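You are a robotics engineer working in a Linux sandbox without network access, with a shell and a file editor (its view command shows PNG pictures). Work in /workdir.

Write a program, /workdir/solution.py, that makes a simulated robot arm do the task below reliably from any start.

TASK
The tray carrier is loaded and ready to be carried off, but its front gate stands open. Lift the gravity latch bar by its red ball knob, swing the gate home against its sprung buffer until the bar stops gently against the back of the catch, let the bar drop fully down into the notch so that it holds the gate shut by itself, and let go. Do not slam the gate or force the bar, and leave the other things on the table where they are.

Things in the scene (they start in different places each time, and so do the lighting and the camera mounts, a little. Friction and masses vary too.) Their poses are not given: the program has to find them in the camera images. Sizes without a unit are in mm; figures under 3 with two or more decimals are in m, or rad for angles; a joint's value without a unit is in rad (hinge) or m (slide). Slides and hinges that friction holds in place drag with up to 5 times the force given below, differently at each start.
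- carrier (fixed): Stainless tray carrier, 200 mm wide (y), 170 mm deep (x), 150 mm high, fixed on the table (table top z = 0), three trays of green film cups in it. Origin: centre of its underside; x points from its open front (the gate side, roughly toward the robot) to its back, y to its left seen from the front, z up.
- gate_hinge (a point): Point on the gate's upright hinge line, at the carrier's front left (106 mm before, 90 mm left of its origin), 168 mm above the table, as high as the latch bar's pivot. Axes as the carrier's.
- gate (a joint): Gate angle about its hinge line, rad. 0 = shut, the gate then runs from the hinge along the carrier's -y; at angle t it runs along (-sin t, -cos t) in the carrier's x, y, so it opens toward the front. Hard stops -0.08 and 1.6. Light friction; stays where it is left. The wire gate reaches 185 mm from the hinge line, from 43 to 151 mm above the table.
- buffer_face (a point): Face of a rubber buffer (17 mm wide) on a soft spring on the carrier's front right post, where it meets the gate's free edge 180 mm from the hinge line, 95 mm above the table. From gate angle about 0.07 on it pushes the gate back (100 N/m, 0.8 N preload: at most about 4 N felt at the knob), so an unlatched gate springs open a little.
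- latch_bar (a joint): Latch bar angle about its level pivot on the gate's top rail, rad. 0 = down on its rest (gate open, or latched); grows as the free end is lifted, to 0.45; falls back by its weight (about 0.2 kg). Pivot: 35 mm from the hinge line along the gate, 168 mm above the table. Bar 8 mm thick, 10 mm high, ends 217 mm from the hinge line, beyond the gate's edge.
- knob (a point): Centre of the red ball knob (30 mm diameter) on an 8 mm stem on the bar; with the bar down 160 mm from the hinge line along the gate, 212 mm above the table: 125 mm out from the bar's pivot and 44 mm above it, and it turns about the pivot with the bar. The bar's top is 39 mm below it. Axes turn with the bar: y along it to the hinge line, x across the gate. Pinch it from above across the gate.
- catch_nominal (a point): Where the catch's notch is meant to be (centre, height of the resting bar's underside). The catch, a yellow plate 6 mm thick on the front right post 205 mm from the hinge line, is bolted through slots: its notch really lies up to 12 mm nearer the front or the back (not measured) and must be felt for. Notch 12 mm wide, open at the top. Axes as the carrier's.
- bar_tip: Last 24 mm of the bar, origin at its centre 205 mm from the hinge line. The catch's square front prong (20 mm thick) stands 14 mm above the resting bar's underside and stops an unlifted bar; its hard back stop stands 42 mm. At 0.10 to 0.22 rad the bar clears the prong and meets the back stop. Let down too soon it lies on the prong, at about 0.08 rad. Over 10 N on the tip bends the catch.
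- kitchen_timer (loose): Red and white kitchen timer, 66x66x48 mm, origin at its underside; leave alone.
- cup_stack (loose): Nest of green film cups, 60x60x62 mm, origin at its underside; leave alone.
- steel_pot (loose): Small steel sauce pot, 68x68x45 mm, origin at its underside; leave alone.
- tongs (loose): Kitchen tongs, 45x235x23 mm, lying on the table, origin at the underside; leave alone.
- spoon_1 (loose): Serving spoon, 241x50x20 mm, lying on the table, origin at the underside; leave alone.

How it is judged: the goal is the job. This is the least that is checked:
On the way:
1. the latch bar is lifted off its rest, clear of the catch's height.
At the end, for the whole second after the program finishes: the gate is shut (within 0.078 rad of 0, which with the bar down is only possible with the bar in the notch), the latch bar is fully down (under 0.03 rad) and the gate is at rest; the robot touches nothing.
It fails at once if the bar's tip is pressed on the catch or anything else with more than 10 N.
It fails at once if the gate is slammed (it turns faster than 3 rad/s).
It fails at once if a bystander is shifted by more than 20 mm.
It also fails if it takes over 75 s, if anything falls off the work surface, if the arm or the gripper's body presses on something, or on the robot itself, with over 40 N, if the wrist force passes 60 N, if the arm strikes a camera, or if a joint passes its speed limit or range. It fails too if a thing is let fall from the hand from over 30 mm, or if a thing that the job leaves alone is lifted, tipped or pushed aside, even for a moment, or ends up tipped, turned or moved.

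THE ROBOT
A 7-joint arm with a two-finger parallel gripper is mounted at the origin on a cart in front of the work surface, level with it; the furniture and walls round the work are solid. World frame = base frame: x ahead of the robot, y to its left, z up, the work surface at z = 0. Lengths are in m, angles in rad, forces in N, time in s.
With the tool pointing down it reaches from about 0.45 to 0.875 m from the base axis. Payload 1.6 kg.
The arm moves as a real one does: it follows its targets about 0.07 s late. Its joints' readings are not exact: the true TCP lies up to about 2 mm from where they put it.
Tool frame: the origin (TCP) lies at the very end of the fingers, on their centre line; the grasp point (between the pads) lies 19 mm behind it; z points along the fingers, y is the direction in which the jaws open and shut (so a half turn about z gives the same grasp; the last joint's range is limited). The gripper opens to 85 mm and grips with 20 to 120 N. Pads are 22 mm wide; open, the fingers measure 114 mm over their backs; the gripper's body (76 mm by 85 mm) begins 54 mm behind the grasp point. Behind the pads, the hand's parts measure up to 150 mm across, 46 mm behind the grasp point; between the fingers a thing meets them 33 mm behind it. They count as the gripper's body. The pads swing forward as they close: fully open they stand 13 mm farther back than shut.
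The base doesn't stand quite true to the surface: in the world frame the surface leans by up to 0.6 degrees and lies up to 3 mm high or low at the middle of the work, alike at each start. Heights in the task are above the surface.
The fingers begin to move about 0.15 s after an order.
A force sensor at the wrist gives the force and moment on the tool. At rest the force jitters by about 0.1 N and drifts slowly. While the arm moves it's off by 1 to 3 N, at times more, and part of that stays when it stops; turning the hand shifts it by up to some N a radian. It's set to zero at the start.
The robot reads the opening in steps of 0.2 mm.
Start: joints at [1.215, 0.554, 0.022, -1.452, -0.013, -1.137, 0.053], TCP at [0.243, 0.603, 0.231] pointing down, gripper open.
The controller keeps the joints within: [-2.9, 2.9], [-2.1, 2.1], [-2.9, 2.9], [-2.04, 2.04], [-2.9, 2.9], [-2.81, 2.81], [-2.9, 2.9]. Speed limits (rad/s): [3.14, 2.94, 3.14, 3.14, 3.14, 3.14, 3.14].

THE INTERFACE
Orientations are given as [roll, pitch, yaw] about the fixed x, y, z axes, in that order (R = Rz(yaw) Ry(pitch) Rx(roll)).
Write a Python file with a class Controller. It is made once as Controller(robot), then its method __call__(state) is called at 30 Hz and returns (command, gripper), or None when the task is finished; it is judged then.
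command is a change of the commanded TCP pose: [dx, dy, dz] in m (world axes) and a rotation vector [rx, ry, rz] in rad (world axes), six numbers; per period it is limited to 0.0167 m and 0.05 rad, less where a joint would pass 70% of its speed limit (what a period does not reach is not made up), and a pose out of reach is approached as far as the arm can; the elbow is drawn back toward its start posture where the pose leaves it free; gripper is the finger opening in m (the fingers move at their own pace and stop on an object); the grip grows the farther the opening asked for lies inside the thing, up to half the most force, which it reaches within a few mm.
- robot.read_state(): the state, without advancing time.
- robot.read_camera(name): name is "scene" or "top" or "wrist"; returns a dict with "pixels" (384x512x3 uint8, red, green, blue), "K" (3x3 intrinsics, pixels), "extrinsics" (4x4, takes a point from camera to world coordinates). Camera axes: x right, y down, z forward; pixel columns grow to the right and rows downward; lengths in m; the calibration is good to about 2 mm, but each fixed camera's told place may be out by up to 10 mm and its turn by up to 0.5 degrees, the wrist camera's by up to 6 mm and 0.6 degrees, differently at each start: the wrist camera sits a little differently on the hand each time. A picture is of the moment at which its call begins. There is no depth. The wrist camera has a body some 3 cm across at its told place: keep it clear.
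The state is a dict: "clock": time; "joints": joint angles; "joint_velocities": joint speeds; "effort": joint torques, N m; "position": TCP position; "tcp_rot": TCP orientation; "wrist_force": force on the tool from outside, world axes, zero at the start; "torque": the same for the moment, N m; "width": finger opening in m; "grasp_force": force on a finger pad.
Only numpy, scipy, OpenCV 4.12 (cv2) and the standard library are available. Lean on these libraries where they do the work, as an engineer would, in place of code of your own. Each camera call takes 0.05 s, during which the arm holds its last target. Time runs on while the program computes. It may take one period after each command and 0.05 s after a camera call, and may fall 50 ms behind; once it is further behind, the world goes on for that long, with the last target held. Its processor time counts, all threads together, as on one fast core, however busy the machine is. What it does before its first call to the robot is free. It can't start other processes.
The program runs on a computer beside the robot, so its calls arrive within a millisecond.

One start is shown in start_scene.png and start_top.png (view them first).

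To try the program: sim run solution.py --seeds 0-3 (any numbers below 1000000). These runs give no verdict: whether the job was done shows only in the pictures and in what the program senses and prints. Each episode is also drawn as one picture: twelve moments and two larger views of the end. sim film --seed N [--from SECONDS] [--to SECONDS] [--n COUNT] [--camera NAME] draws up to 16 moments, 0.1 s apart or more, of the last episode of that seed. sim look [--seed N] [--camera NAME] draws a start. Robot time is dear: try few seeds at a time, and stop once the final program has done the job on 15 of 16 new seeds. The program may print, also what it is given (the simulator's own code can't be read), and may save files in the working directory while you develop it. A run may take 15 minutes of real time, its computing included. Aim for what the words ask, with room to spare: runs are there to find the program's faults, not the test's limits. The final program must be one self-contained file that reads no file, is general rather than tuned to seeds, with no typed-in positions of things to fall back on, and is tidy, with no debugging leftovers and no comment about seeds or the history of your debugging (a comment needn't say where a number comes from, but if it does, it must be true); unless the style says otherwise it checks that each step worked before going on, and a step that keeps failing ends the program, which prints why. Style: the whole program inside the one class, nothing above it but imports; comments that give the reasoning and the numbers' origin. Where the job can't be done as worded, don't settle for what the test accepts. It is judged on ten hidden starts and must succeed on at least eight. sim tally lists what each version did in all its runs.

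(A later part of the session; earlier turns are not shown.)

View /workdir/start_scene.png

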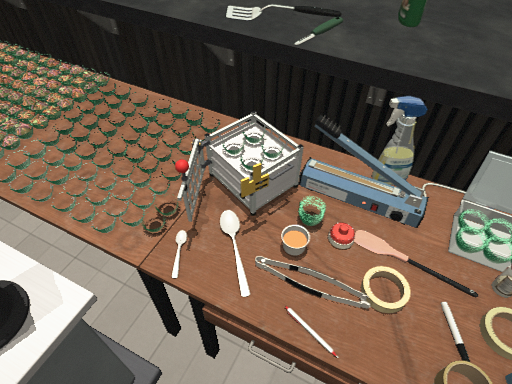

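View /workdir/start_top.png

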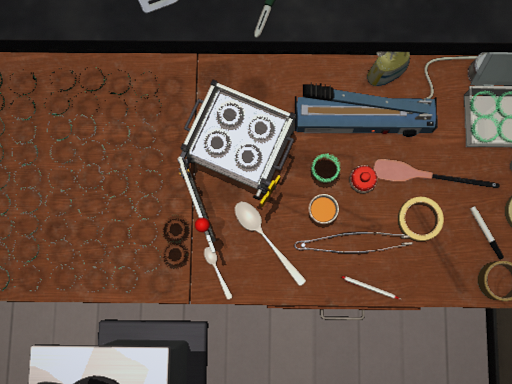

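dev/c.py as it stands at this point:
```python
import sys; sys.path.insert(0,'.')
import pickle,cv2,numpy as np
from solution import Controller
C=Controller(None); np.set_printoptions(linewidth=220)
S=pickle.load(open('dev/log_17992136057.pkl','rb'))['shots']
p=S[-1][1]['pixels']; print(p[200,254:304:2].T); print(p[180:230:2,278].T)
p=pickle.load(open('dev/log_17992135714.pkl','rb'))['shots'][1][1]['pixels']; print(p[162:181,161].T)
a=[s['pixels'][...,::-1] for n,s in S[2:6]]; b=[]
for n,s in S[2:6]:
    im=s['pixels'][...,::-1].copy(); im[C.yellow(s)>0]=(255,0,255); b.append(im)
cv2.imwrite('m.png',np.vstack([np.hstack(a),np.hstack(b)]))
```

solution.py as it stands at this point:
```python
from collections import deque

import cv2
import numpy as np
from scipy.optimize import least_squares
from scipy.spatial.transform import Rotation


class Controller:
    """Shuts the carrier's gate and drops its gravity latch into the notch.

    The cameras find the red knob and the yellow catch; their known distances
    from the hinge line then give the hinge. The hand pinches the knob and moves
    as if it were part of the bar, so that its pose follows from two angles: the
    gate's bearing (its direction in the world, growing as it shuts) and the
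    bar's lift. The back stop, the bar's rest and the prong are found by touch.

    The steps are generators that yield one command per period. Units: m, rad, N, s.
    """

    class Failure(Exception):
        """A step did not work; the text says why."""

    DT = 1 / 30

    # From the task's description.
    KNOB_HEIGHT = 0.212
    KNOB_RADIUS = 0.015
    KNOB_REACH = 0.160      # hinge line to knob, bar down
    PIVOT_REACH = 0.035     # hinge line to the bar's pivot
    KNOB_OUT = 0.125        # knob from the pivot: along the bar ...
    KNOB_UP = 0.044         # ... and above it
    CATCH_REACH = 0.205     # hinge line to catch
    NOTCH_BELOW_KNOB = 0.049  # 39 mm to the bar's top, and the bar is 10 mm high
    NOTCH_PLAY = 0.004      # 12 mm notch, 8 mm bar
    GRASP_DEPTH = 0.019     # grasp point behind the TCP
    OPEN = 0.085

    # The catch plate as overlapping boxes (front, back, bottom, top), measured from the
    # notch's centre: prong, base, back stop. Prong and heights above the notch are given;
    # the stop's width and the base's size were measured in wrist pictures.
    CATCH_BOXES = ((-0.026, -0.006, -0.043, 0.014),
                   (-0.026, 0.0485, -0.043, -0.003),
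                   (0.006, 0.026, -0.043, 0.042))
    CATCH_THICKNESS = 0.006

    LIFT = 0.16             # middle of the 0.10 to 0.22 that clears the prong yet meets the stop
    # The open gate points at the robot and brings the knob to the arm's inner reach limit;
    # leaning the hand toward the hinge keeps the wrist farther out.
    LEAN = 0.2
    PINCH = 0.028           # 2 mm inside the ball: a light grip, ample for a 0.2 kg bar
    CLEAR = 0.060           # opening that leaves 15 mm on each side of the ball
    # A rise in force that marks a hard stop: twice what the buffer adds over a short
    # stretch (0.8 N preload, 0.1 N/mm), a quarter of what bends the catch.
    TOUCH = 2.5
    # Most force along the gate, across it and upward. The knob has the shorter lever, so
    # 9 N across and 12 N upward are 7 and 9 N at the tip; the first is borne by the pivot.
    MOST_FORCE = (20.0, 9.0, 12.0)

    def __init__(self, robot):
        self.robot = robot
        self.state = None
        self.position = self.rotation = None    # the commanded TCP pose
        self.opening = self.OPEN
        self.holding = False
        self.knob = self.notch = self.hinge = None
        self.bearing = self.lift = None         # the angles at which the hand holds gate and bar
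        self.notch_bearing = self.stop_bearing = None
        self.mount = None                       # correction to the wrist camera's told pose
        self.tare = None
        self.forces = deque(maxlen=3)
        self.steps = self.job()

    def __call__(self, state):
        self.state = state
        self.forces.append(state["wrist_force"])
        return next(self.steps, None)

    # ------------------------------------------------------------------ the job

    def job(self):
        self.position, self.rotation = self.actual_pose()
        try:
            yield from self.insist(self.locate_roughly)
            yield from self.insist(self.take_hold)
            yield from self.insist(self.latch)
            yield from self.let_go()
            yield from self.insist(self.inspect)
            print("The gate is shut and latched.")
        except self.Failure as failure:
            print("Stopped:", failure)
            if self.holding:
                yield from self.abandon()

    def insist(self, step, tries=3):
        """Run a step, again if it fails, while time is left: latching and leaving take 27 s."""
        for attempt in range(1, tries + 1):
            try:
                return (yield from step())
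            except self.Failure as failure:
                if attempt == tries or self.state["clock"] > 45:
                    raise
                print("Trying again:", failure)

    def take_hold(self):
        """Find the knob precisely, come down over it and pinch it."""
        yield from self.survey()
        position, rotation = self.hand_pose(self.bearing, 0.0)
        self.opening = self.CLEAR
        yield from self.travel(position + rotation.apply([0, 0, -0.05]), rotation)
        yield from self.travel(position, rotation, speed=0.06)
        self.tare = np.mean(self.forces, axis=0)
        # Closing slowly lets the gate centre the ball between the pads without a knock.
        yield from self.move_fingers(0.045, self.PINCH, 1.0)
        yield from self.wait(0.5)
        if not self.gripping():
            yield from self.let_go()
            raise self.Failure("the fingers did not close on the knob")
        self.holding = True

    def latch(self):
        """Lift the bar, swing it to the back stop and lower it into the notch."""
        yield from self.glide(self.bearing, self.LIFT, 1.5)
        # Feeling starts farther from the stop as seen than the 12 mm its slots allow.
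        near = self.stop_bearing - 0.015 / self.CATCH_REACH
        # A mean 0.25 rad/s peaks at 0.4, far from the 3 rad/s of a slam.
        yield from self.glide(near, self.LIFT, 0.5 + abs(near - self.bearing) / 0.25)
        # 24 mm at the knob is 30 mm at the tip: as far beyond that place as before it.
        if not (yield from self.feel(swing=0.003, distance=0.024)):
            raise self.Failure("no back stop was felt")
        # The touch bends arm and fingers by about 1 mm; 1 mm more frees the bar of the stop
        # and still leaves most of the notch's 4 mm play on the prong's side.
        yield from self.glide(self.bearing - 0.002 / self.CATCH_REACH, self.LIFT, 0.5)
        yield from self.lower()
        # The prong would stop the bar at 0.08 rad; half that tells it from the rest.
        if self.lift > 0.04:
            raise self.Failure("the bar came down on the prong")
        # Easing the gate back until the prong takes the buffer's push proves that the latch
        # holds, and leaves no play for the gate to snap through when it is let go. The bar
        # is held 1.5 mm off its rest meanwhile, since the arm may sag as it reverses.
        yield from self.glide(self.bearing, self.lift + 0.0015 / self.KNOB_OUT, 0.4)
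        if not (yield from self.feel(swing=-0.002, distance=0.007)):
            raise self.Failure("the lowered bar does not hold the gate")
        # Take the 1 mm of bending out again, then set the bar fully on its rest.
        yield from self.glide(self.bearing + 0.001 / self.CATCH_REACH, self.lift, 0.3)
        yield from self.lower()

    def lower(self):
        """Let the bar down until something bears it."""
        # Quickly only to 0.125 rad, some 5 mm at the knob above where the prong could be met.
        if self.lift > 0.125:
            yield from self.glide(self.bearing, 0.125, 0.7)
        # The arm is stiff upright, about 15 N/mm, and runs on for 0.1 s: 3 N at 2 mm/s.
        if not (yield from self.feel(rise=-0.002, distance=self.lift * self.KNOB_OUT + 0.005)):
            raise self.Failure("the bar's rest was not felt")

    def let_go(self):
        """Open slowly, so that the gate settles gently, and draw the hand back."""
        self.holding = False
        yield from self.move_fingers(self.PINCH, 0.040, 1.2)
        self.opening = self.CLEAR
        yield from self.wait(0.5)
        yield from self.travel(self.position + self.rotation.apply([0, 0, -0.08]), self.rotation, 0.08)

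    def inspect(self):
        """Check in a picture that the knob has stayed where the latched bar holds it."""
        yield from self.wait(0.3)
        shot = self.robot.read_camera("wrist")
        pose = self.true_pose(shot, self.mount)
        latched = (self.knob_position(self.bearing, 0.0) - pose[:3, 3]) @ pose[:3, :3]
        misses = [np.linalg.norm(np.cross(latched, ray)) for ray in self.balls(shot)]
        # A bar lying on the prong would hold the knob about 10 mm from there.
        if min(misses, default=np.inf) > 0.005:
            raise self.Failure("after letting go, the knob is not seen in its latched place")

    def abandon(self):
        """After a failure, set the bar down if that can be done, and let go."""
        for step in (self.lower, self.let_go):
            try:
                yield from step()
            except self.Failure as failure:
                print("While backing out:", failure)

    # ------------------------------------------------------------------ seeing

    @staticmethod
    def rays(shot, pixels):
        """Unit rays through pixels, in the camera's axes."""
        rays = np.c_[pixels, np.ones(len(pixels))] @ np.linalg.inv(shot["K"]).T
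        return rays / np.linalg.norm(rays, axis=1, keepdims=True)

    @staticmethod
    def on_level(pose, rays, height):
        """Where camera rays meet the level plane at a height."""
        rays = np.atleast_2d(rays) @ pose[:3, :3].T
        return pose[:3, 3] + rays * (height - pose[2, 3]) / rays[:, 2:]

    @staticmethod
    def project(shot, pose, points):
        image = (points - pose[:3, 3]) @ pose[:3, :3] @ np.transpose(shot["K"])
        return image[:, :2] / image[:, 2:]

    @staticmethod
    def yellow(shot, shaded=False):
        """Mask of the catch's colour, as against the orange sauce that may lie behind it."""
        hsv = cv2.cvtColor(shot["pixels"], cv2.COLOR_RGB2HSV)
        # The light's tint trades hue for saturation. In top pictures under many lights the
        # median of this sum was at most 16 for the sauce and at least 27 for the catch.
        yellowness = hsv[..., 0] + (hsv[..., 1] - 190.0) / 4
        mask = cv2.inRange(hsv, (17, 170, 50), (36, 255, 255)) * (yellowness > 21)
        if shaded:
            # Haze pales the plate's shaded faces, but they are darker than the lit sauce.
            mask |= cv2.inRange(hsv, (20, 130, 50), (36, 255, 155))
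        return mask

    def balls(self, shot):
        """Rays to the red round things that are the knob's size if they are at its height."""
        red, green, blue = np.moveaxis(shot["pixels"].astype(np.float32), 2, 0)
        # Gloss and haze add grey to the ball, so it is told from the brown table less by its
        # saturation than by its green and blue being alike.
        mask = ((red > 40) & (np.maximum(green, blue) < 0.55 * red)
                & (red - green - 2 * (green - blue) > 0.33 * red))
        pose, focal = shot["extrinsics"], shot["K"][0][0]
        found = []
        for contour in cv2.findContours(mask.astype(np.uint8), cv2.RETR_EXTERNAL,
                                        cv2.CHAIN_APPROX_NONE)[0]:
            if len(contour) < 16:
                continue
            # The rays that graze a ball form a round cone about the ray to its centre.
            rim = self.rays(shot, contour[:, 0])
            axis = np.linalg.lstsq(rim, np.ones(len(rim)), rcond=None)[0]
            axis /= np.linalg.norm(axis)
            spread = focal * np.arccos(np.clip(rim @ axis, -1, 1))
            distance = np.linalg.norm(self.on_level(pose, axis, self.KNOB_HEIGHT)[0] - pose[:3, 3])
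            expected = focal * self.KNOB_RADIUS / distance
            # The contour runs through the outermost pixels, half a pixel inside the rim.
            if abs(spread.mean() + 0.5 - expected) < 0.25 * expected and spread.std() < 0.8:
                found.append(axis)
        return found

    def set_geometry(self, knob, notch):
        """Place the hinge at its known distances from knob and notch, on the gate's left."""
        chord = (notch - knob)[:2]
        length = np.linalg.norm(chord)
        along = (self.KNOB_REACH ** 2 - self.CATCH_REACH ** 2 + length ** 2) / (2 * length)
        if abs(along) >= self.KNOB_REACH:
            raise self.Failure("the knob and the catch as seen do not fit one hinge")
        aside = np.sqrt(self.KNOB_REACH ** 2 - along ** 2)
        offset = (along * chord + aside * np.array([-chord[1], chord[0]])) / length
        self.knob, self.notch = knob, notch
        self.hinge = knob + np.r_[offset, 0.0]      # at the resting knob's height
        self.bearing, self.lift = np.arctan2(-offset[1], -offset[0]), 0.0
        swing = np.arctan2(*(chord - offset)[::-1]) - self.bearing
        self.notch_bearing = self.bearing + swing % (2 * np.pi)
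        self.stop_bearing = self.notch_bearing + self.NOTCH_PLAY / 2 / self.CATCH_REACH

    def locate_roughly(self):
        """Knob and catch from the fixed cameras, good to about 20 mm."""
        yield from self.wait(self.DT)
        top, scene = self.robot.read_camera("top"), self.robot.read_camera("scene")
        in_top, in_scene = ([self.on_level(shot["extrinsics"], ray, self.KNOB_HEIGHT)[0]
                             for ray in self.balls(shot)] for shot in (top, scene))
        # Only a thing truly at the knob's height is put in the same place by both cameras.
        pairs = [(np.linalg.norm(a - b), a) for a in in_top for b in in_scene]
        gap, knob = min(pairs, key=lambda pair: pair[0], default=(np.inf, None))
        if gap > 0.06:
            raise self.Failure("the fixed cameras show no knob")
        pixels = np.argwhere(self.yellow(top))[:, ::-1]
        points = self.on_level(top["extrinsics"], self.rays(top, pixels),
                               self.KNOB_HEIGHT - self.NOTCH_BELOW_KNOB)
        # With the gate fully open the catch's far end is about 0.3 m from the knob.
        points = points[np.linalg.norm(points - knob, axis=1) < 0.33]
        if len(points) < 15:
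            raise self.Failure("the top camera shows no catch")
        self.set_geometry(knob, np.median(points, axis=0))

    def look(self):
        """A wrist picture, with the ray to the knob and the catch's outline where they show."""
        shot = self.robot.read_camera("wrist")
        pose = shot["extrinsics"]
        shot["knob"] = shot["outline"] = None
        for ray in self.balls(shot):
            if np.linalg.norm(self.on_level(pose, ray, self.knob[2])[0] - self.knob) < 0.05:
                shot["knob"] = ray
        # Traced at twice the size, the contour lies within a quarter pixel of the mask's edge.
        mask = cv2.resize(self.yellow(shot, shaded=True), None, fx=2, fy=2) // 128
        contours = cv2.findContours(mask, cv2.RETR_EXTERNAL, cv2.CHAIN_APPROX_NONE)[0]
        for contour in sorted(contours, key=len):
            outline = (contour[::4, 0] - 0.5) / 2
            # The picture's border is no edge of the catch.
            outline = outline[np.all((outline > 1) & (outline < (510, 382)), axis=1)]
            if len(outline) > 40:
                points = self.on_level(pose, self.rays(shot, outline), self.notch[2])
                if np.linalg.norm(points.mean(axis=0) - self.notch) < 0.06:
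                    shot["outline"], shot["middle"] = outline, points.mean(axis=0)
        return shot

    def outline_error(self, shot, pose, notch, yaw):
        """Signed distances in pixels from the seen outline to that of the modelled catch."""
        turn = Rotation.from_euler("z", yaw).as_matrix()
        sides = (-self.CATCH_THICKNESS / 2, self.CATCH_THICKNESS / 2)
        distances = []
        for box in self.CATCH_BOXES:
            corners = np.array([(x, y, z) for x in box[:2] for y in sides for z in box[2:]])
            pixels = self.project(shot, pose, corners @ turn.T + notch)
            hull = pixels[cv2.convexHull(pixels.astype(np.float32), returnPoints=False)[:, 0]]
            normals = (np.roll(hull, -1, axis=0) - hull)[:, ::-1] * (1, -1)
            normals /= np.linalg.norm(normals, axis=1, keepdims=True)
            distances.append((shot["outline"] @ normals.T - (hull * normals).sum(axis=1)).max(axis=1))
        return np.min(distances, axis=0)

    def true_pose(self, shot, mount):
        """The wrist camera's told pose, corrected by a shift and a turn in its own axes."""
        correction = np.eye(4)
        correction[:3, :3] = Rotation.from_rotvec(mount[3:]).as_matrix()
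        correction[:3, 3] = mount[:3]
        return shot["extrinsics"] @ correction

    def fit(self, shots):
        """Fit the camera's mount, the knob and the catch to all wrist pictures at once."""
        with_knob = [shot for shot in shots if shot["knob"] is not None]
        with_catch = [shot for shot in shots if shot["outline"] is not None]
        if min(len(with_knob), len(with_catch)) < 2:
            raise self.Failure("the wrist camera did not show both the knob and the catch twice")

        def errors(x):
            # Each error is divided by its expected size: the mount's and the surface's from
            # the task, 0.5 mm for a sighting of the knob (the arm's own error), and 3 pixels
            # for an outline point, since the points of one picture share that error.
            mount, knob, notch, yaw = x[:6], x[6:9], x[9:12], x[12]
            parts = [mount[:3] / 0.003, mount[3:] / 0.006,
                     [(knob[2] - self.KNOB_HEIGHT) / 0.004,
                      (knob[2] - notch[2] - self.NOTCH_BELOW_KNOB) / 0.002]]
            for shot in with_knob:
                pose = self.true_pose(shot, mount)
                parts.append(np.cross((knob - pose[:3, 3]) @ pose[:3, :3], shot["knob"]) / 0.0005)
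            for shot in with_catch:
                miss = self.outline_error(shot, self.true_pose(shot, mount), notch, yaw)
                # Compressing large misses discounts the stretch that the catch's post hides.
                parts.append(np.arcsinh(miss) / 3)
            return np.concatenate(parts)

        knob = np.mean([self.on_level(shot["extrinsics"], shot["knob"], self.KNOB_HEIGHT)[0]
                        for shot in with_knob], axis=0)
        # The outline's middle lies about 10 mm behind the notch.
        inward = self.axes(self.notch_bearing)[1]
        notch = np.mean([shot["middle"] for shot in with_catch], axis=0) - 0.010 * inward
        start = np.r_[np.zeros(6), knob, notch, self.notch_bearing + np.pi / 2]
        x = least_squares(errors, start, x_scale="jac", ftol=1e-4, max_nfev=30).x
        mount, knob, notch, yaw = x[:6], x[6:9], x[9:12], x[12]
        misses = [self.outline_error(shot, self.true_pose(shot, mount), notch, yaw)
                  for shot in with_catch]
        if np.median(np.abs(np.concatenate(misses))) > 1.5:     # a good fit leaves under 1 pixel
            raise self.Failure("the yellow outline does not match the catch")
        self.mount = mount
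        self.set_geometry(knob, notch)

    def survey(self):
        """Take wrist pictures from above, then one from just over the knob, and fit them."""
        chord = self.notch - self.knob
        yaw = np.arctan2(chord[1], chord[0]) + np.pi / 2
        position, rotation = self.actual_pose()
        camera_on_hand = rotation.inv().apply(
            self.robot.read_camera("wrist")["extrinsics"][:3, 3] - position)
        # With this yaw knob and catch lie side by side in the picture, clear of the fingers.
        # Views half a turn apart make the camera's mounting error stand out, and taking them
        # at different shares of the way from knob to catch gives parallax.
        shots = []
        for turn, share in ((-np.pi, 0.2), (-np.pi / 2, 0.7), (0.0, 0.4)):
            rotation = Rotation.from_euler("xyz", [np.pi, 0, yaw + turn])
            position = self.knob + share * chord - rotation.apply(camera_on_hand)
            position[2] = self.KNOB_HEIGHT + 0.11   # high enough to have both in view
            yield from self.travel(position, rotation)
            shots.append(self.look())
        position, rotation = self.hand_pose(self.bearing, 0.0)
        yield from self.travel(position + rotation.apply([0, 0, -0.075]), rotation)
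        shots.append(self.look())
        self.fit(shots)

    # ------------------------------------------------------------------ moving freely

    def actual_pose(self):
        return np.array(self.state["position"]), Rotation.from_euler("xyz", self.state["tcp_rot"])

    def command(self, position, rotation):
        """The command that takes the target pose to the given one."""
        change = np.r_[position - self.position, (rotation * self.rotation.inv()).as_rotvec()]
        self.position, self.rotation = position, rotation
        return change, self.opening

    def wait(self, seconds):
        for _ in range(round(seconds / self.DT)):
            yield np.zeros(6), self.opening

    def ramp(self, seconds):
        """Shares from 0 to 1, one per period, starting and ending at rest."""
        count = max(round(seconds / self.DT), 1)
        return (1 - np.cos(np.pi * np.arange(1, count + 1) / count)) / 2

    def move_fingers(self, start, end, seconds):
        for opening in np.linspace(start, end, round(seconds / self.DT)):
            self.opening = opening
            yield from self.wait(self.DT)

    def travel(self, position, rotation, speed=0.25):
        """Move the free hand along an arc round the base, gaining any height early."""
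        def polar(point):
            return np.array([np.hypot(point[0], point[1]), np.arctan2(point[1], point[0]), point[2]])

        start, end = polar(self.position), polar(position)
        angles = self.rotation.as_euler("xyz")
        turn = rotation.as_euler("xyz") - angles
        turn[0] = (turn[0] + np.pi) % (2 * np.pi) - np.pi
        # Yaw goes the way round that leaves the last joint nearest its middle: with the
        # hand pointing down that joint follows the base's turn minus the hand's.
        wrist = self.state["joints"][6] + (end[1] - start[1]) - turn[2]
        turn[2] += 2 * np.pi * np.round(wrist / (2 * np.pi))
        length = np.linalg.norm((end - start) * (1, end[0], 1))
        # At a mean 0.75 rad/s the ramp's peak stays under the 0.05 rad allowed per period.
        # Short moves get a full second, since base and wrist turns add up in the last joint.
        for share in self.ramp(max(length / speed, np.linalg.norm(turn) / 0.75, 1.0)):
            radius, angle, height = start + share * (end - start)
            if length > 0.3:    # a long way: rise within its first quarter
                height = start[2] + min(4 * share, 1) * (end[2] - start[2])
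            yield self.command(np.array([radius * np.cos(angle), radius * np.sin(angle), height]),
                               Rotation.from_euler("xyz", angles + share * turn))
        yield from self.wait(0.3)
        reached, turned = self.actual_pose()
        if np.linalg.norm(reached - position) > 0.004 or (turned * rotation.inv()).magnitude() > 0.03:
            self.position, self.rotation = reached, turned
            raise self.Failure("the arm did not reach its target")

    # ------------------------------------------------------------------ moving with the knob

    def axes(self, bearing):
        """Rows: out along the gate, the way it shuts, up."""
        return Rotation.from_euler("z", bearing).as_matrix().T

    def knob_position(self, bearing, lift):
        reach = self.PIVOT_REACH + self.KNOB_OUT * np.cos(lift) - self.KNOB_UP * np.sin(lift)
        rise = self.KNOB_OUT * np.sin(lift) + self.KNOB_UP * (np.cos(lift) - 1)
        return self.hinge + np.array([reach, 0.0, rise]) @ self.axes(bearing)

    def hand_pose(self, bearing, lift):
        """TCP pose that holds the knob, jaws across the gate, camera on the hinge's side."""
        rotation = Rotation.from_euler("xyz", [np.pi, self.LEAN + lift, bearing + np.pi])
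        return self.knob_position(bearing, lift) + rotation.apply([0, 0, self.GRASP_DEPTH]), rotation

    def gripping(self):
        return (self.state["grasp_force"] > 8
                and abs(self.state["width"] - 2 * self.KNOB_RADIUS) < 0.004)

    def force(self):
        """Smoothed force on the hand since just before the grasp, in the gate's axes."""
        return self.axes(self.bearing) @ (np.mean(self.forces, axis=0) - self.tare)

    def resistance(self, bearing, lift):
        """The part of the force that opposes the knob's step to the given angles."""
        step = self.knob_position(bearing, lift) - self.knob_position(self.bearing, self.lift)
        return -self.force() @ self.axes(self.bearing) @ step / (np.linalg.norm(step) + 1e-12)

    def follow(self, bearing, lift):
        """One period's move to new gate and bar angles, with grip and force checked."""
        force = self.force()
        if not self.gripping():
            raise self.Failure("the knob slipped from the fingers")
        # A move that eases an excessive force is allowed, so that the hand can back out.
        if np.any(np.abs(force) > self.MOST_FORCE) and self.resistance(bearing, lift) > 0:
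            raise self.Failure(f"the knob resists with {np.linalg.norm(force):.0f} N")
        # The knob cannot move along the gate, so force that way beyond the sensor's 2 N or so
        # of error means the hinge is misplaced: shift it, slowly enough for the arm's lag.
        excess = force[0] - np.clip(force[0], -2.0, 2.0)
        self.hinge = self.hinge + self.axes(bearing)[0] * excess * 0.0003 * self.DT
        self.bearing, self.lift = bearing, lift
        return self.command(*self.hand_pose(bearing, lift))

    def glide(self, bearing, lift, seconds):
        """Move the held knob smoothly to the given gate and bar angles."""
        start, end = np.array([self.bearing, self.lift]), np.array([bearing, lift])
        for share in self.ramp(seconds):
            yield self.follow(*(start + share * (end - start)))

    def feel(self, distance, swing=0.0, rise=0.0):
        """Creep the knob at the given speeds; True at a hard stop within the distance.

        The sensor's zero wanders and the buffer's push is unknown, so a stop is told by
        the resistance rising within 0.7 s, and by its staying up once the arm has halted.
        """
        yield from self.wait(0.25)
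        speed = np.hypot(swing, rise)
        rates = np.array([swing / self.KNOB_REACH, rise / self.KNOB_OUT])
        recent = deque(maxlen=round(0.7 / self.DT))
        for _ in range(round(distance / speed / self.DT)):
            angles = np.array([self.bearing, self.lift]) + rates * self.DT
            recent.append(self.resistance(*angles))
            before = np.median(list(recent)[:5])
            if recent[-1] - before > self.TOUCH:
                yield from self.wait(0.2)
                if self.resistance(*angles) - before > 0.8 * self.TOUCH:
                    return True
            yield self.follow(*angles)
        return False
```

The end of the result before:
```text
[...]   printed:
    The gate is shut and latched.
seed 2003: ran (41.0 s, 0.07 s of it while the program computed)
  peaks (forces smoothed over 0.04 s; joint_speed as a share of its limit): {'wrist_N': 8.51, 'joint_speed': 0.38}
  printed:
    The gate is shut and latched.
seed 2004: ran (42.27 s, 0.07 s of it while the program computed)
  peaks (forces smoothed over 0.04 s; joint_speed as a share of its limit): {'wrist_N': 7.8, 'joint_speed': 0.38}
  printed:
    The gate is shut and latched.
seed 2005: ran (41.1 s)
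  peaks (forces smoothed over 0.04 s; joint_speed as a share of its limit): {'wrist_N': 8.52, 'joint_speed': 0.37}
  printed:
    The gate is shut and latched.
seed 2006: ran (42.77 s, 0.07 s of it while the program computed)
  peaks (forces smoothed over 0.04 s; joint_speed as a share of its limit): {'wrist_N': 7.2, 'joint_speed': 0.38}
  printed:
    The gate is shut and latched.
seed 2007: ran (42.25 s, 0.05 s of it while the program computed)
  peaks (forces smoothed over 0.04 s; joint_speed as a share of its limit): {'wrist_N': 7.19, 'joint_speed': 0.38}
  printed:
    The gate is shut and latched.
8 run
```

```bash
cd /workdir; cp $(ls -t pics/film_*_2000.png | head -1) m1.png; cat solution.py dev/tail.py > dev/logged.py; sim run dev/logged.py --seeds 2000 | tee dev/out.txt; f=$(grep -o 'dev/log.*pkl' dev/out.txt); python3 dev/plot.py $f; python3 - $f <<'E'
import sys,pickle,cv2,numpy as np
from solution import Controller
C=Controller(None)
S=pickle.load(open(sys.argv[1],'rb'))['shots']; shot=S[-1][1]
r,g,b=np.moveaxis(shot['pixels'].astype(np.float32),2,0); mask=(r>40)&(np.maximum(g,b)<.55*r)&(r-g-2*(g-b)>.33*r)
im=shot['pixels'][...,::-1].copy(); m=im.copy(); m[mask]=(255,255,0)
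cv2.imwrite('m2.png',cv2.resize(np.hstack([im[130:330,190:390],m[130:330,190:390]]),None,fx=4,fy=4,interpolation=cv2.INTER_NEAREST)); print([len(C.balls(s)) for n,s in S])
E
```

View /workdir/m2.png

View /workdir/m.png

```text
seed 2000: ran (42.73 s, 0.06 s of it while the program computed)
  peaks (forces smoothed over 0.04 s; joint_speed as a share of its limit): {'wrist_N': 6.55, 'joint_speed': 0.38}
  printed:
    Trying again: after letting go, the knob is not seen in its latched place
    Trying again: after letting go, the knob is not seen in its latched place
    Stopped: after letting go, the knob is not seen in its latched place
    dev/log_17992143531.pkl
seed 2000 drawn, picture: /workdir/pics/film_28_2000.png
1 run
[1, 1, 0, 1, 1, 2, 0, 0, 0, 0]
```

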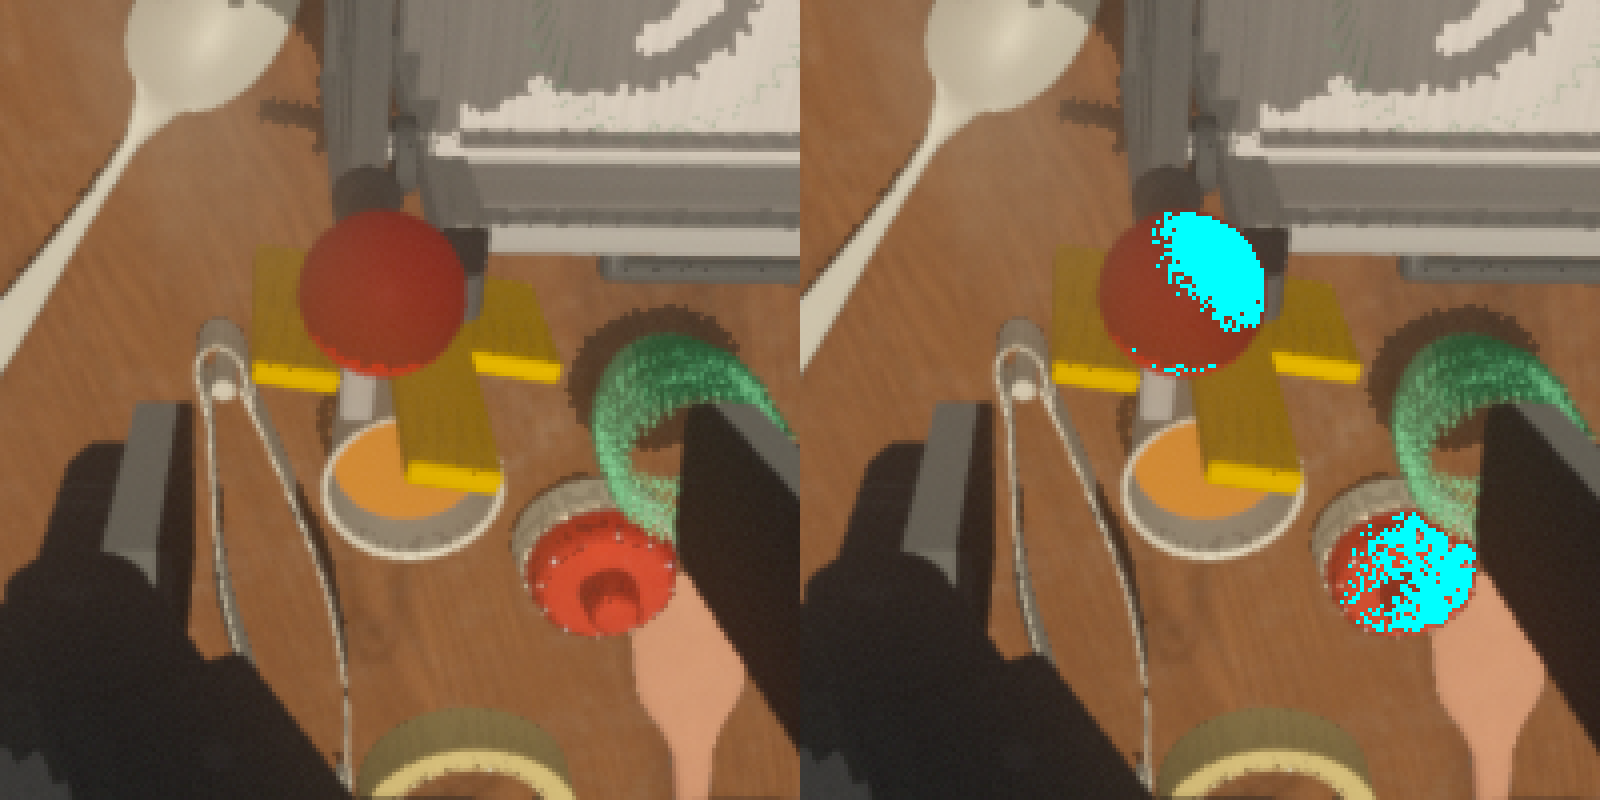

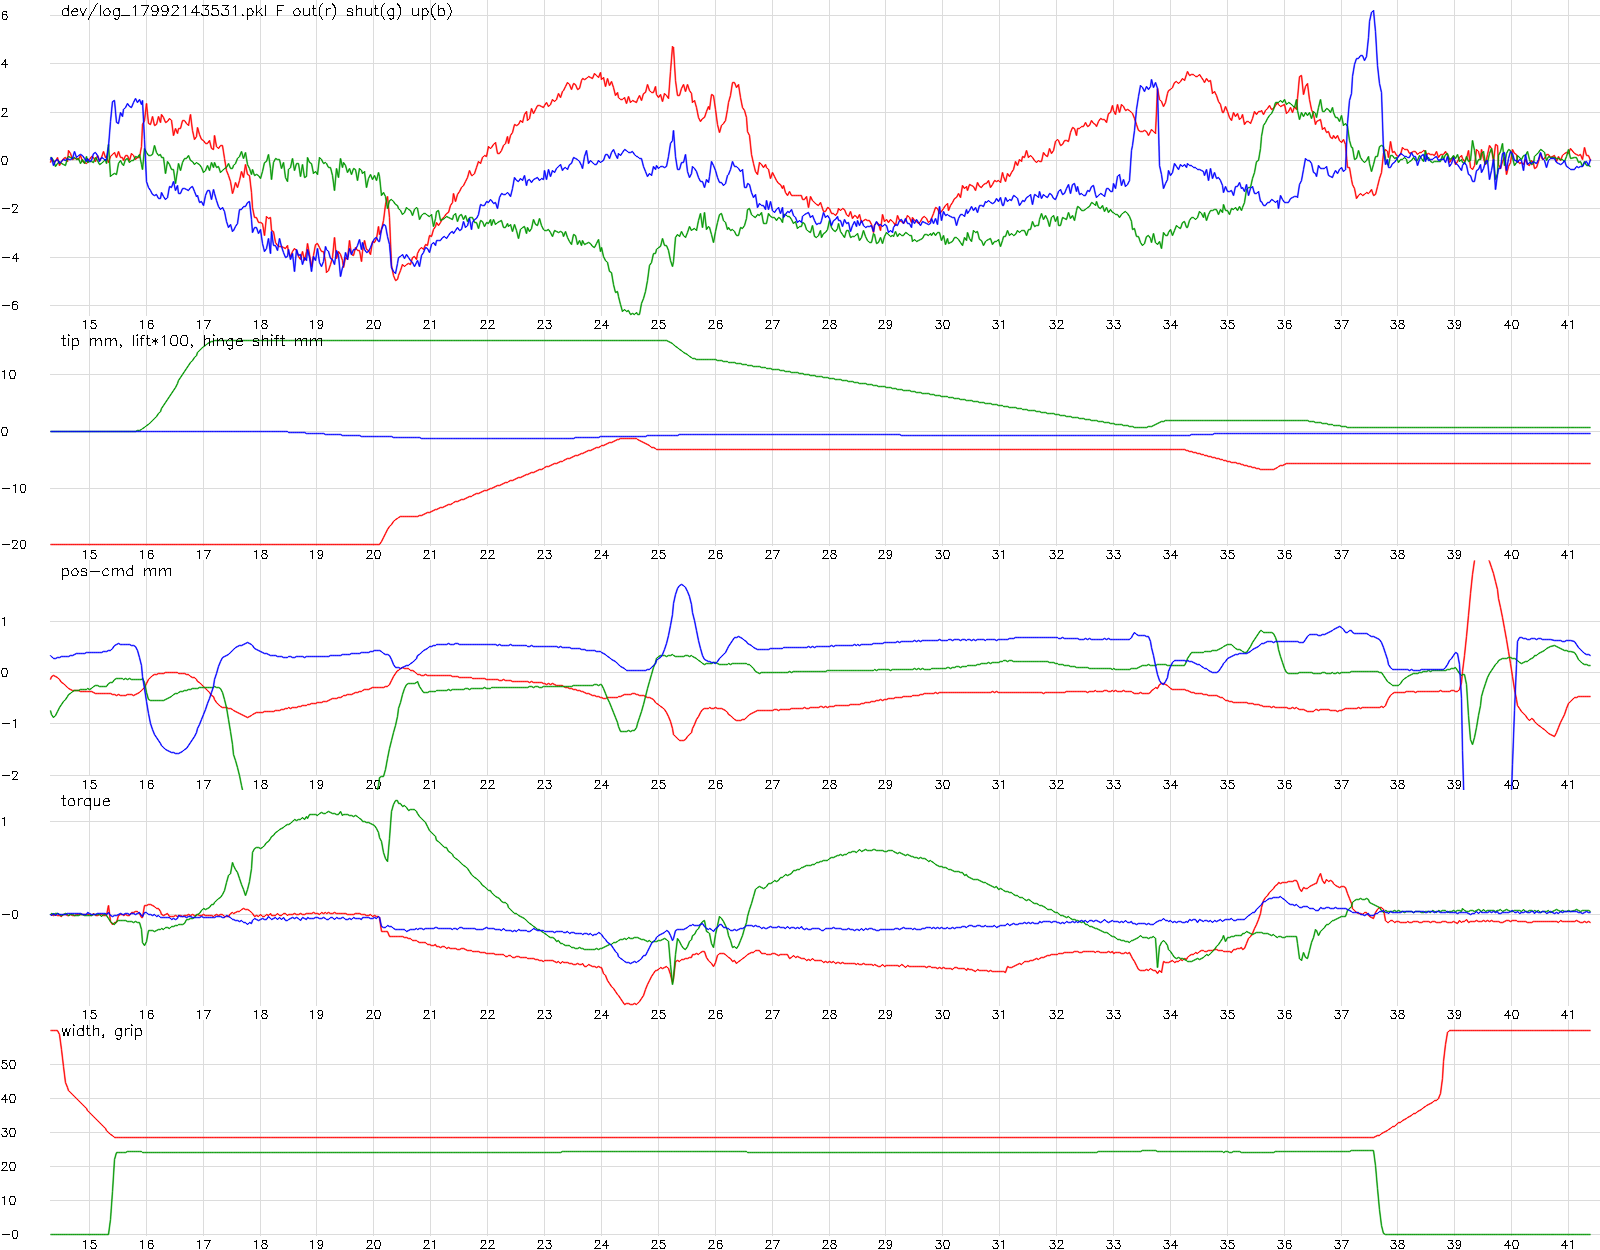

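```bash
cd /workdir; python3 - <<'E'
s=open('solution.py').read()
def rep(a,b):
    global s
    assert s.count(a)==1,a
    s=s.replace(a,b)
rep('''    def balls(self, shot):
        """Rays to the red round things that are the knob's size if they are at its height."""
''','''    def balls(self, shot, redness=0.33):
        """Round red things of the knob's size, were they at its height: (raggedness, ray)."""
''')
rep("< 0.55 * red)","< 0.65 * red)")
rep("> 0.33 * red))","> redness * red))")
rep("""                found.append(axis)
        return found
""",'''                found.append((spread.std() / expected, axis))
        return found

    def knob_ray(self, shot, place):
        """The wrist camera's ray to the knob within 50 mm of a place, or None.

        Tinted haze in this camera pales the ball by differing amounts, so several
        thresholds are tried and the roundest outline is kept.
        """
        found = [(raggedness, ray) for redness in (0.33, 0.2, 0.07, -0.06)
                 for raggedness, ray in self.balls(shot, redness)
                 if np.linalg.norm(self.on_level(shot["extrinsics"], ray, place[2]) - place) < 0.05]
        return min(found, key=lambda ball: ball[0], default=(None, None))[1]
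''')
rep("for ray in self.balls(shot)] for shot in (top, scene))","for _, ray in self.balls(shot)] for shot in (top, scene))")
rep("""        shot["knob"] = shot["outline"] = None
        for ray in self.balls(shot):
            if np.linalg.norm(self.on_level(pose, ray, self.knob[2])[0] - self.knob) < 0.05:
                shot["knob"] = ray
""","""        shot["knob"], shot["outline"] = self.knob_ray(shot, self.knob), None
""")
i=s.index("        latched = (self.knob_position"); j=s.index('            raise self.Failure("after letting go')
s=s[:i]+'''        latched = self.knob_position(self.bearing, 0.0)
        ray = self.knob_ray(shot, latched)
        # A bar lying on the prong would hold the knob about 10 mm from there.
        if ray is None or np.linalg.norm(np.cross(latched - pose[:3, 3], pose[:3, :3] @ ray)) > 0.005:
'''+s[j:]
open('solution.py','w').write(s)
E
cat > dev/e.py <<'E'
import sys; sys.path.insert(0,'.')
import pickle,cv2,numpy as np,glob,time
from solution import Controller
np.set_printoptions(linewidth=220,precision=1,suppress=True)
C=Controller(None)
S0=dict(pickle.load(open('dev/log_17992135714.pkl','rb'))['shots'][:2])
for n in ('top','scene'):
    print(n,[len(C.balls(dict(S0[n],pixels=cv2.imread(f)[...,::-1].copy()))) for f in sorted(glob.glob(f'dev/{n}/*'))])
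for f in sorted(glob.glob('dev/log_*')):
    d=pickle.load(open(f,'rb')); S=d['shots']; W=[s for n,s in S if n=='wrist']
    if len(W)<5: continue
    if W[0]['extrinsics'][1,3]>0.3: W=W[1:]
    out=[]; ref=None
    for haze in ((0,0,0),(25,19,13),(15,20,25)):
        C=Controller(None); hz=lambda s:dict(s,pixels=np.clip(s['pixels']*.92+haze,0,255).astype(np.uint8)) if haze[0] else dict(s)
        class R:
            q=[S[0][1],S[1][1]]+[hz(s) for s in W[:4]]
            def read_camera(s,n): return dict(s.q.pop(0))
        C.robot=R(); list(C.locate_roughly()); t=time.process_time(); sh=[C.look() for _ in range(4)]; t=time.process_time()-t
        try: C.fit(sh)
        except C.Failure as e: out.append(str(e)); continue
        v=np.r_[C.hinge,C.stop_bearing*.205]*1000; ref=v if ref is None else ref
        l=d['log'][-1]; C.hinge=l['hinge']; p=C.knob_position(l['bearing'],0); s=hz(W[4]); r=C.knob_ray(s,p); E=C.true_pose(s,C.mount)
        out.append('k%d c%d %s end %s'%(sum(s['knob'] is not None for s in sh),sum(s['outline'] is not None for s in sh),v-ref,None if r is None else '%.1f'%(1000*np.linalg.norm(np.cross(p-E[:3,3],E[:3,:3]@r)))))
    print(f[-9:-4],'%.2fs'%t,' | '.join(out))
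E
python3 dev/e.py
```

```text
top [1, 1, 1, 1, 1, 1, 1, 1, 1, 1, 1, 1, 1, 1, 1, 1, 1, 1, 1, 1, 1, 1, 1, 1, 1, 1, 1, 1, 1, 1, 1, 1, 1, 1, 2, 1, 1, 1, 1, 1, 1, 1, 1, 1, 1, 1, 1, 1, 1, 1]
scene [1, 1, 1, 1, 1, 1, 1, 1, 1, 1, 1, 1, 1, 1, 1, 1, 1, 1, 1, 1, 1, 1, 1, 1, 1, 2, 1, 1, 1, 1, 1, 1, 1, 1, 2, 1, 1, 1, 1, 1]
36057 0.05s k4 c4 [0. 0. 0. 0.] end 1.2 | k4 c4 [-0.1  0.1  0.1  0.1] end 1.1 | k4 c4 [ 0.  -0.1 -0.   0. ] end 1.0
39017 0.05s k4 c4 [0. 0. 0. 0.] end 2.4 | k4 c4 [ 0.1 -0.1  0.1 -0.1] end 2.5 | k4 c4 [ 0.1 -0.1  0.  -0.2] end 2.2
39029 0.05s k4 c4 [0. 0. 0. 0.] end 1.3 | k4 c4 [-0.1  0.1  0.2  0.2] end 1.2 | k4 c4 [-0.   0.  -0.1 -0.1] end 1.1
39033 0.05s k4 c4 [0. 0. 0. 0.] end 2.1 | k4 c4 [-0.1  0.   0.   0.2] end 2.2 | k4 c4 [-0.1  0.1 -0.   0.1] end 2.0
39048 0.05s k4 c4 [0. 0. 0. 0.] end 1.1 | k4 c4 [-0.   0.1  0.1  0.1] end 1.1 | k4 c4 [-0.   0.   0.   0.2] end 1.1
40075 0.05s k4 c4 [0. 0. 0. 0.] end 0.3 | k4 c4 [-0.   0.1  0.1  0.1] end 0.5 | k4 c4 [ 0.   0.  -0.   0.1] end 0.3
40086 0.05s k4 c4 [0. 0. 0. 0.] end 0.5 | k4 c4 [ 0.2 -0.2  0.2 -0.1] end 0.5 | k4 c4 [ 0.1 -0.1  0.1 -0.2] end 0.4
40111 0.05s k4 c4 [0. 0. 0. 0.] end 0.5 | k4 c4 [0.  0.1 0.1 0.1] end 0.5 | k4 c4 [ 0.1 -0.1  0.1 -0.1] end 0.4
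40121 0.05s k4 c4 [0. 0. 0. 0.] end 0.3 | k4 c4 [ 0.  -0.1  0.1 -0.1] end 0.3 | k4 c4 [ 0.   0.   0.2 -0. ] end 0.3
41300 0.05s k4 c4 [0. 0. 0. 0.] end 0.2 | k4 c4 [-0.   0.   0.   0.1] end 0.2 | k4 c4 [ 0.  -0.   0.1  0.1] end 0.2
43531 0.05s k4 c4 [0. 0. 0. 0.] end 0.5 | k4 c4 [ 0.2 -0.2 -0.1 -0.2] end 0.5 | k4 c4 [-0.1  0.1  0.   0.3] end 0.4
```

```bash
cd /workdir; python3 - <<'E'
import pickle,cv2,numpy as np,glob
from solution import Controller
C=Controller(None); S0=dict(pickle.load(open('dev/log_17992135714.pkl','rb'))['shots'][:2])
for n in ('top','scene'):
    for f in sorted(glob.glob(f'dev/{n}/*')):
        s=dict(S0[n],pixels=cv2.imread(f)[...,::-1].copy()); b=C.balls(s)
        if len(b)>1: print(f,[C.on_level(s['extrinsics'],r,.212)[0].round(2) for _,r in b])
E
sim run solution.py --seeds 3000-3007 | grep -v drawn
```

```text
dev/top/s44.png [array([ 0.3 , -0.57,  0.21]), array([ 0.36, -0.33,  0.21])]
dev/scene/35.png [array([ 0.24, -0.61,  0.21]), array([ 0.38, -0.27,  0.21])]
dev/scene/44.png [array([ 0.18, -0.61,  0.21]), array([ 0.35, -0.33,  0.21])]
seed 3000: ran (41.83 s, 0.07 s of it while the program computed)
  peaks (forces smoothed over 0.04 s; joint_speed as a share of its limit): {'wrist_N': 7.43, 'joint_speed': 0.37}
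  printed:
    The gate is shut and latched.
seed 3001: ran (41.66 s, 0.06 s of it while the program computed)
  peaks (forces smoothed over 0.04 s; joint_speed as a share of its limit): {'wrist_N': 8.51, 'joint_speed': 0.37}
  printed:
    The gate is shut and latched.
seed 3002: ran (41.97 s)
  peaks (forces smoothed over 0.04 s; joint_speed as a share of its limit): {'wrist_N': 8.4, 'joint_speed': 0.38}
  printed:
    The gate is shut and latched.
seed 3003: ran (41.65 s, 0.05 s of it while the program computed)
  peaks (forces smoothed over 0.04 s; joint_speed as a share of its limit): {'wrist_N': 8.14, 'joint_speed': 0.38}
  printed:
    The gate is shut and latched.
seed 3004: ran (41.56 s, 0.06 s of it while the program computed)
  peaks (forces smoothed over 0.04 s; joint_speed as a share of its limit): {'wrist_N': 7.95, 'joint_speed': 0.37}
  printed:
    The gate is shut and latched.
seed 3005: ran (42.7 s, 0.13 s of it while the program computed)
  peaks (forces smoothed over 0.04 s; joint_speed as a share of its limit): {'wrist_N': 7.38, 'joint_speed': 0.39}
  printed:
    The gate is shut and latched.
seed 3006: ran (41.53 s, 0.06 s of it while the program computed)
  peaks (forces smoothed over 0.04 s; joint_speed as a share of its limit): {'wrist_N': 8.99, 'joint_speed': 0.37}
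  printed:
    The gate is shut and latched.
seed 3007: ran (42.94 s, 0.07 s of it while the program computed)
  peaks (forces smoothed over 0.04 s; joint_speed as a share of its limit): {'wrist_N': 6.64, 'joint_speed': 0.39}
  printed:
    The gate is shut and latched.
8 run
```

```bash
cd /workdir; sim run solution.py --seeds 3008-3015 | grep -v drawn; python3 - <<'E'
import cv2,numpy as np,glob
ims=[cv2.imread(glob.glob(f'pics/film_*_{s}.png')[0]) for s in range(3000,3016)]
t=[cv2.resize(i[860:1060,230:480],None,fx=1.5,fy=1.5,interpolation=cv2.INTER_CUBIC) for i in ims]
cv2.imwrite('m.png',np.vstack([np.hstack(t[k:k+4]) for k in range(0,16,4)]))
print(glob.glob('pics/film_*_3006.png'))
cv2.imwrite('m1.png',ims[6])
E
sim tally
```

View /workdir/m.png

View /workdir/m1.png

```text
seed 3008: ran (42.6 s, 0.07 s of it while the program computed)
  peaks (forces smoothed over 0.04 s; joint_speed as a share of its limit): {'wrist_N': 6.47, 'joint_speed': 0.38}
  printed:
    The gate is shut and latched.
seed 3009: ran (41.59 s, 0.06 s of it while the program computed)
  peaks (forces smoothed over 0.04 s; joint_speed as a share of its limit): {'wrist_N': 6.64, 'joint_speed': 0.37}
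  printed:
    The gate is shut and latched.
seed 3010: ran (41.54 s, 0.07 s of it while the program computed)
  peaks (forces smoothed over 0.04 s; joint_speed as a share of its limit): {'wrist_N': 8.15, 'joint_speed': 0.38}
  printed:
    The gate is shut and latched.
seed 3011: ran (43.07 s, 0.07 s of it while the program computed)
  peaks (forces smoothed over 0.04 s; joint_speed as a share of its limit): {'wrist_N': 6.83, 'joint_speed': 0.38}
  printed:
    The gate is shut and latched.
seed 3012: ran (42.61 s, 0.07 s of it while the program computed)
  peaks (forces smoothed over 0.04 s; joint_speed as a share of its limit): {'wrist_N': 6.65, 'joint_speed': 0.38}
  printed:
    The gate is shut and latched.
seed 3013: ran (42.18 s, 0.11 s of it while the program computed)
  peaks (forces smoothed over 0.04 s; joint_speed as a share of its limit): {'wrist_N': 7.05, 'joint_speed': 0.38}
  printed:
    The gate is shut and latched.
seed 3014: ran (42.7 s, 0.1 s of it while the program computed)
  peaks (forces smoothed over 0.04 s; joint_speed as a share of its limit): {'wrist_N': 5.69, 'joint_speed': 0.39}
  printed:
    The gate is shut and latched.
seed 3015: ran (42.39 s, 0.09 s of it while the program computed)
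  peaks (forces smoothed over 0.04 s; joint_speed as a share of its limit): {'wrist_N': 6.69, 'joint_speed': 0.38}
  printed:
    The gate is shut and latched.
8 run
['pics/film_36_3006.png']
version 1, dev/probe0.py: 1 runs, on seeds 1; peak wrist force 0 N, highest fall 0 mm, largest shift of a thing to be left alone 0 mm
version 2, dev/probe1.py: 2 runs, on seeds 1-2; peak wrist force 3 N, highest fall 0 mm, largest shift of a thing to be left alone 0 mm
version 3, dev/logged.py: 1 runs, on seeds 11; peak wrist force 10 N, highest fall 0 mm, largest shift of a thing to be left alone 0 mm
version 4, dev/logged.py: 2 runs, on seeds 15-16; peak wrist force 7 N, highest fall 0 mm, largest shift of a thing to be left alone 0 mm
version 5, dev/logged.py: 4 runs, on seeds 16,20,22,25; peak wrist force 8 N, highest fall 0 mm, largest shift of a thing to be left alone 0 mm
version 6, dev/logged.py: 4 runs, on seeds 16,21-22,28; peak wrist force 8 N, highest fall 0 mm, largest shift of a thing to be left alone 0 mm
version 7, dev/fault.py: 1 runs, on seeds 11; peak wrist force 7 N, highest fall 0 mm, largest shift of a thing to be left alone 0 mm
version 8, solution.py: 4 runs, on seeds 1000-1003; peak wrist force 8 N, highest fall 0 mm, largest shift of a thing to be left alone 0 mm
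version 9, solution.py: 8 runs, on seeds 2000-2007; peak wrist force 8 N, highest fall 0 mm, largest shift of a thing to be left alone 0 mm
version 10, dev/logged.py: 1 runs, on seeds 2000; peak wrist force 6 N, highest fall 0 mm, largest shift of a thing to be left alone 0 mm
version 11, solution.py as it stands: 16 runs, on seeds 3000-3015; peak wrist force 9 N, highest fall 0 mm, largest shift of a thing to be left alone 0 mm
```

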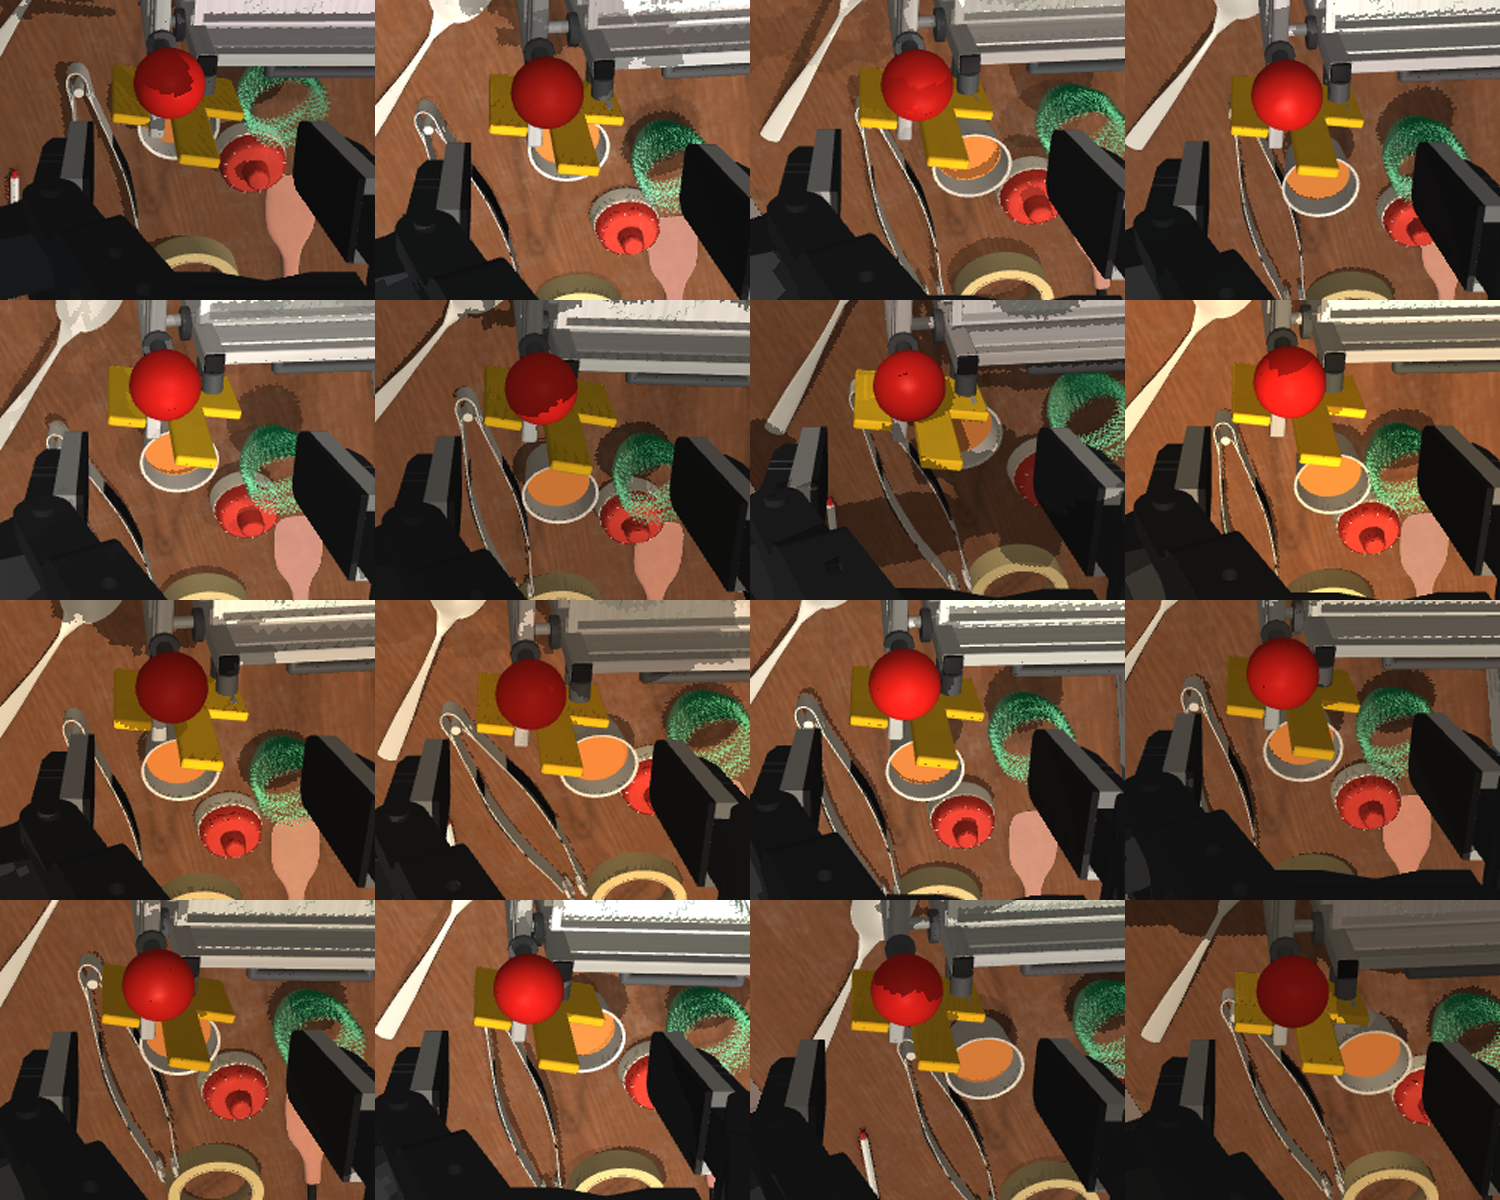

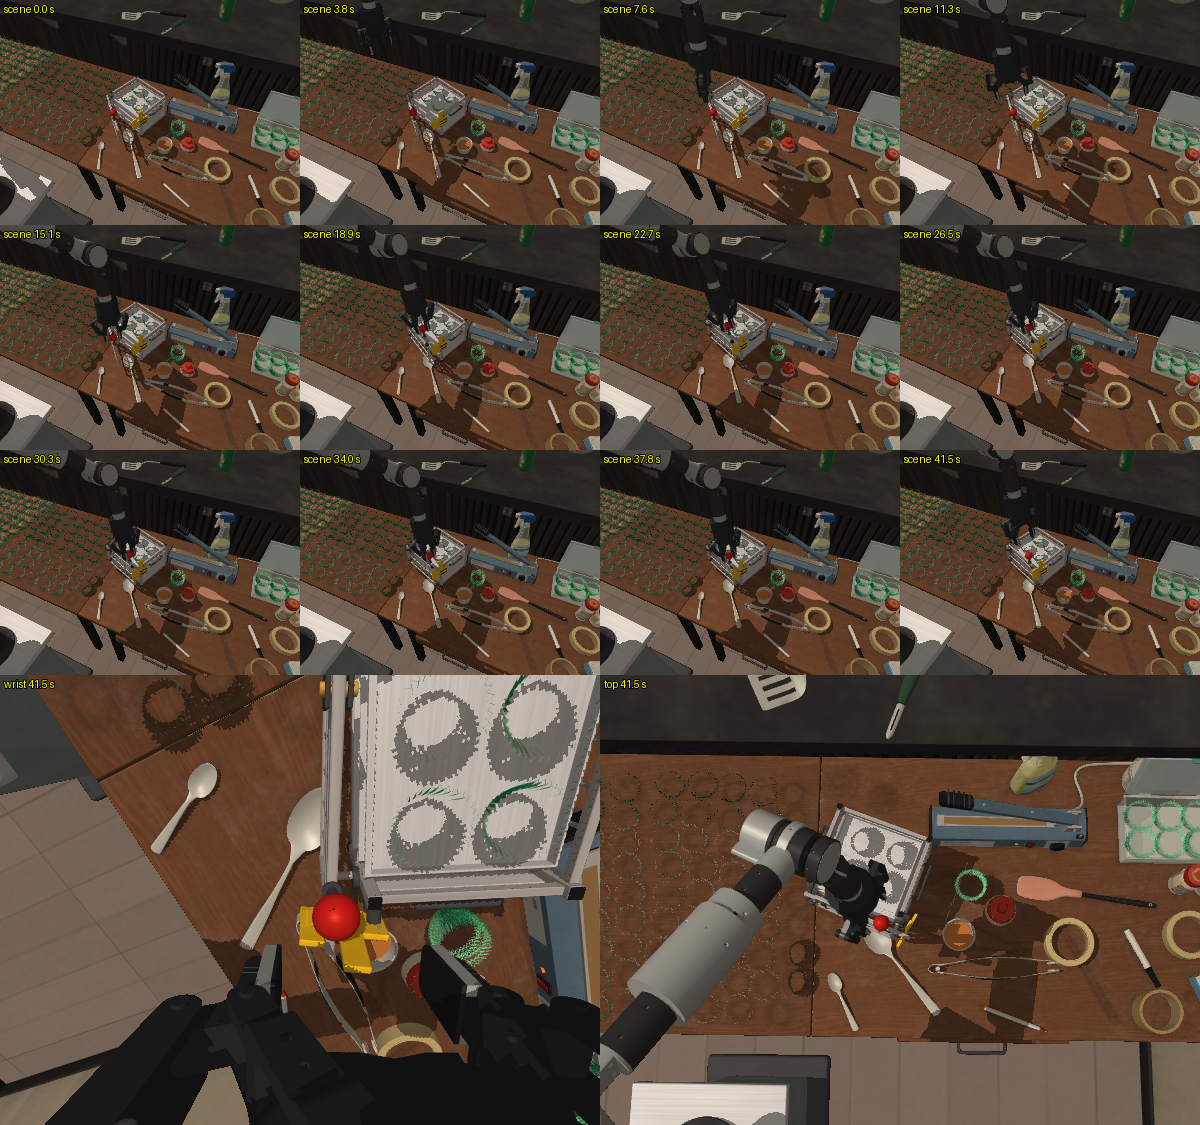

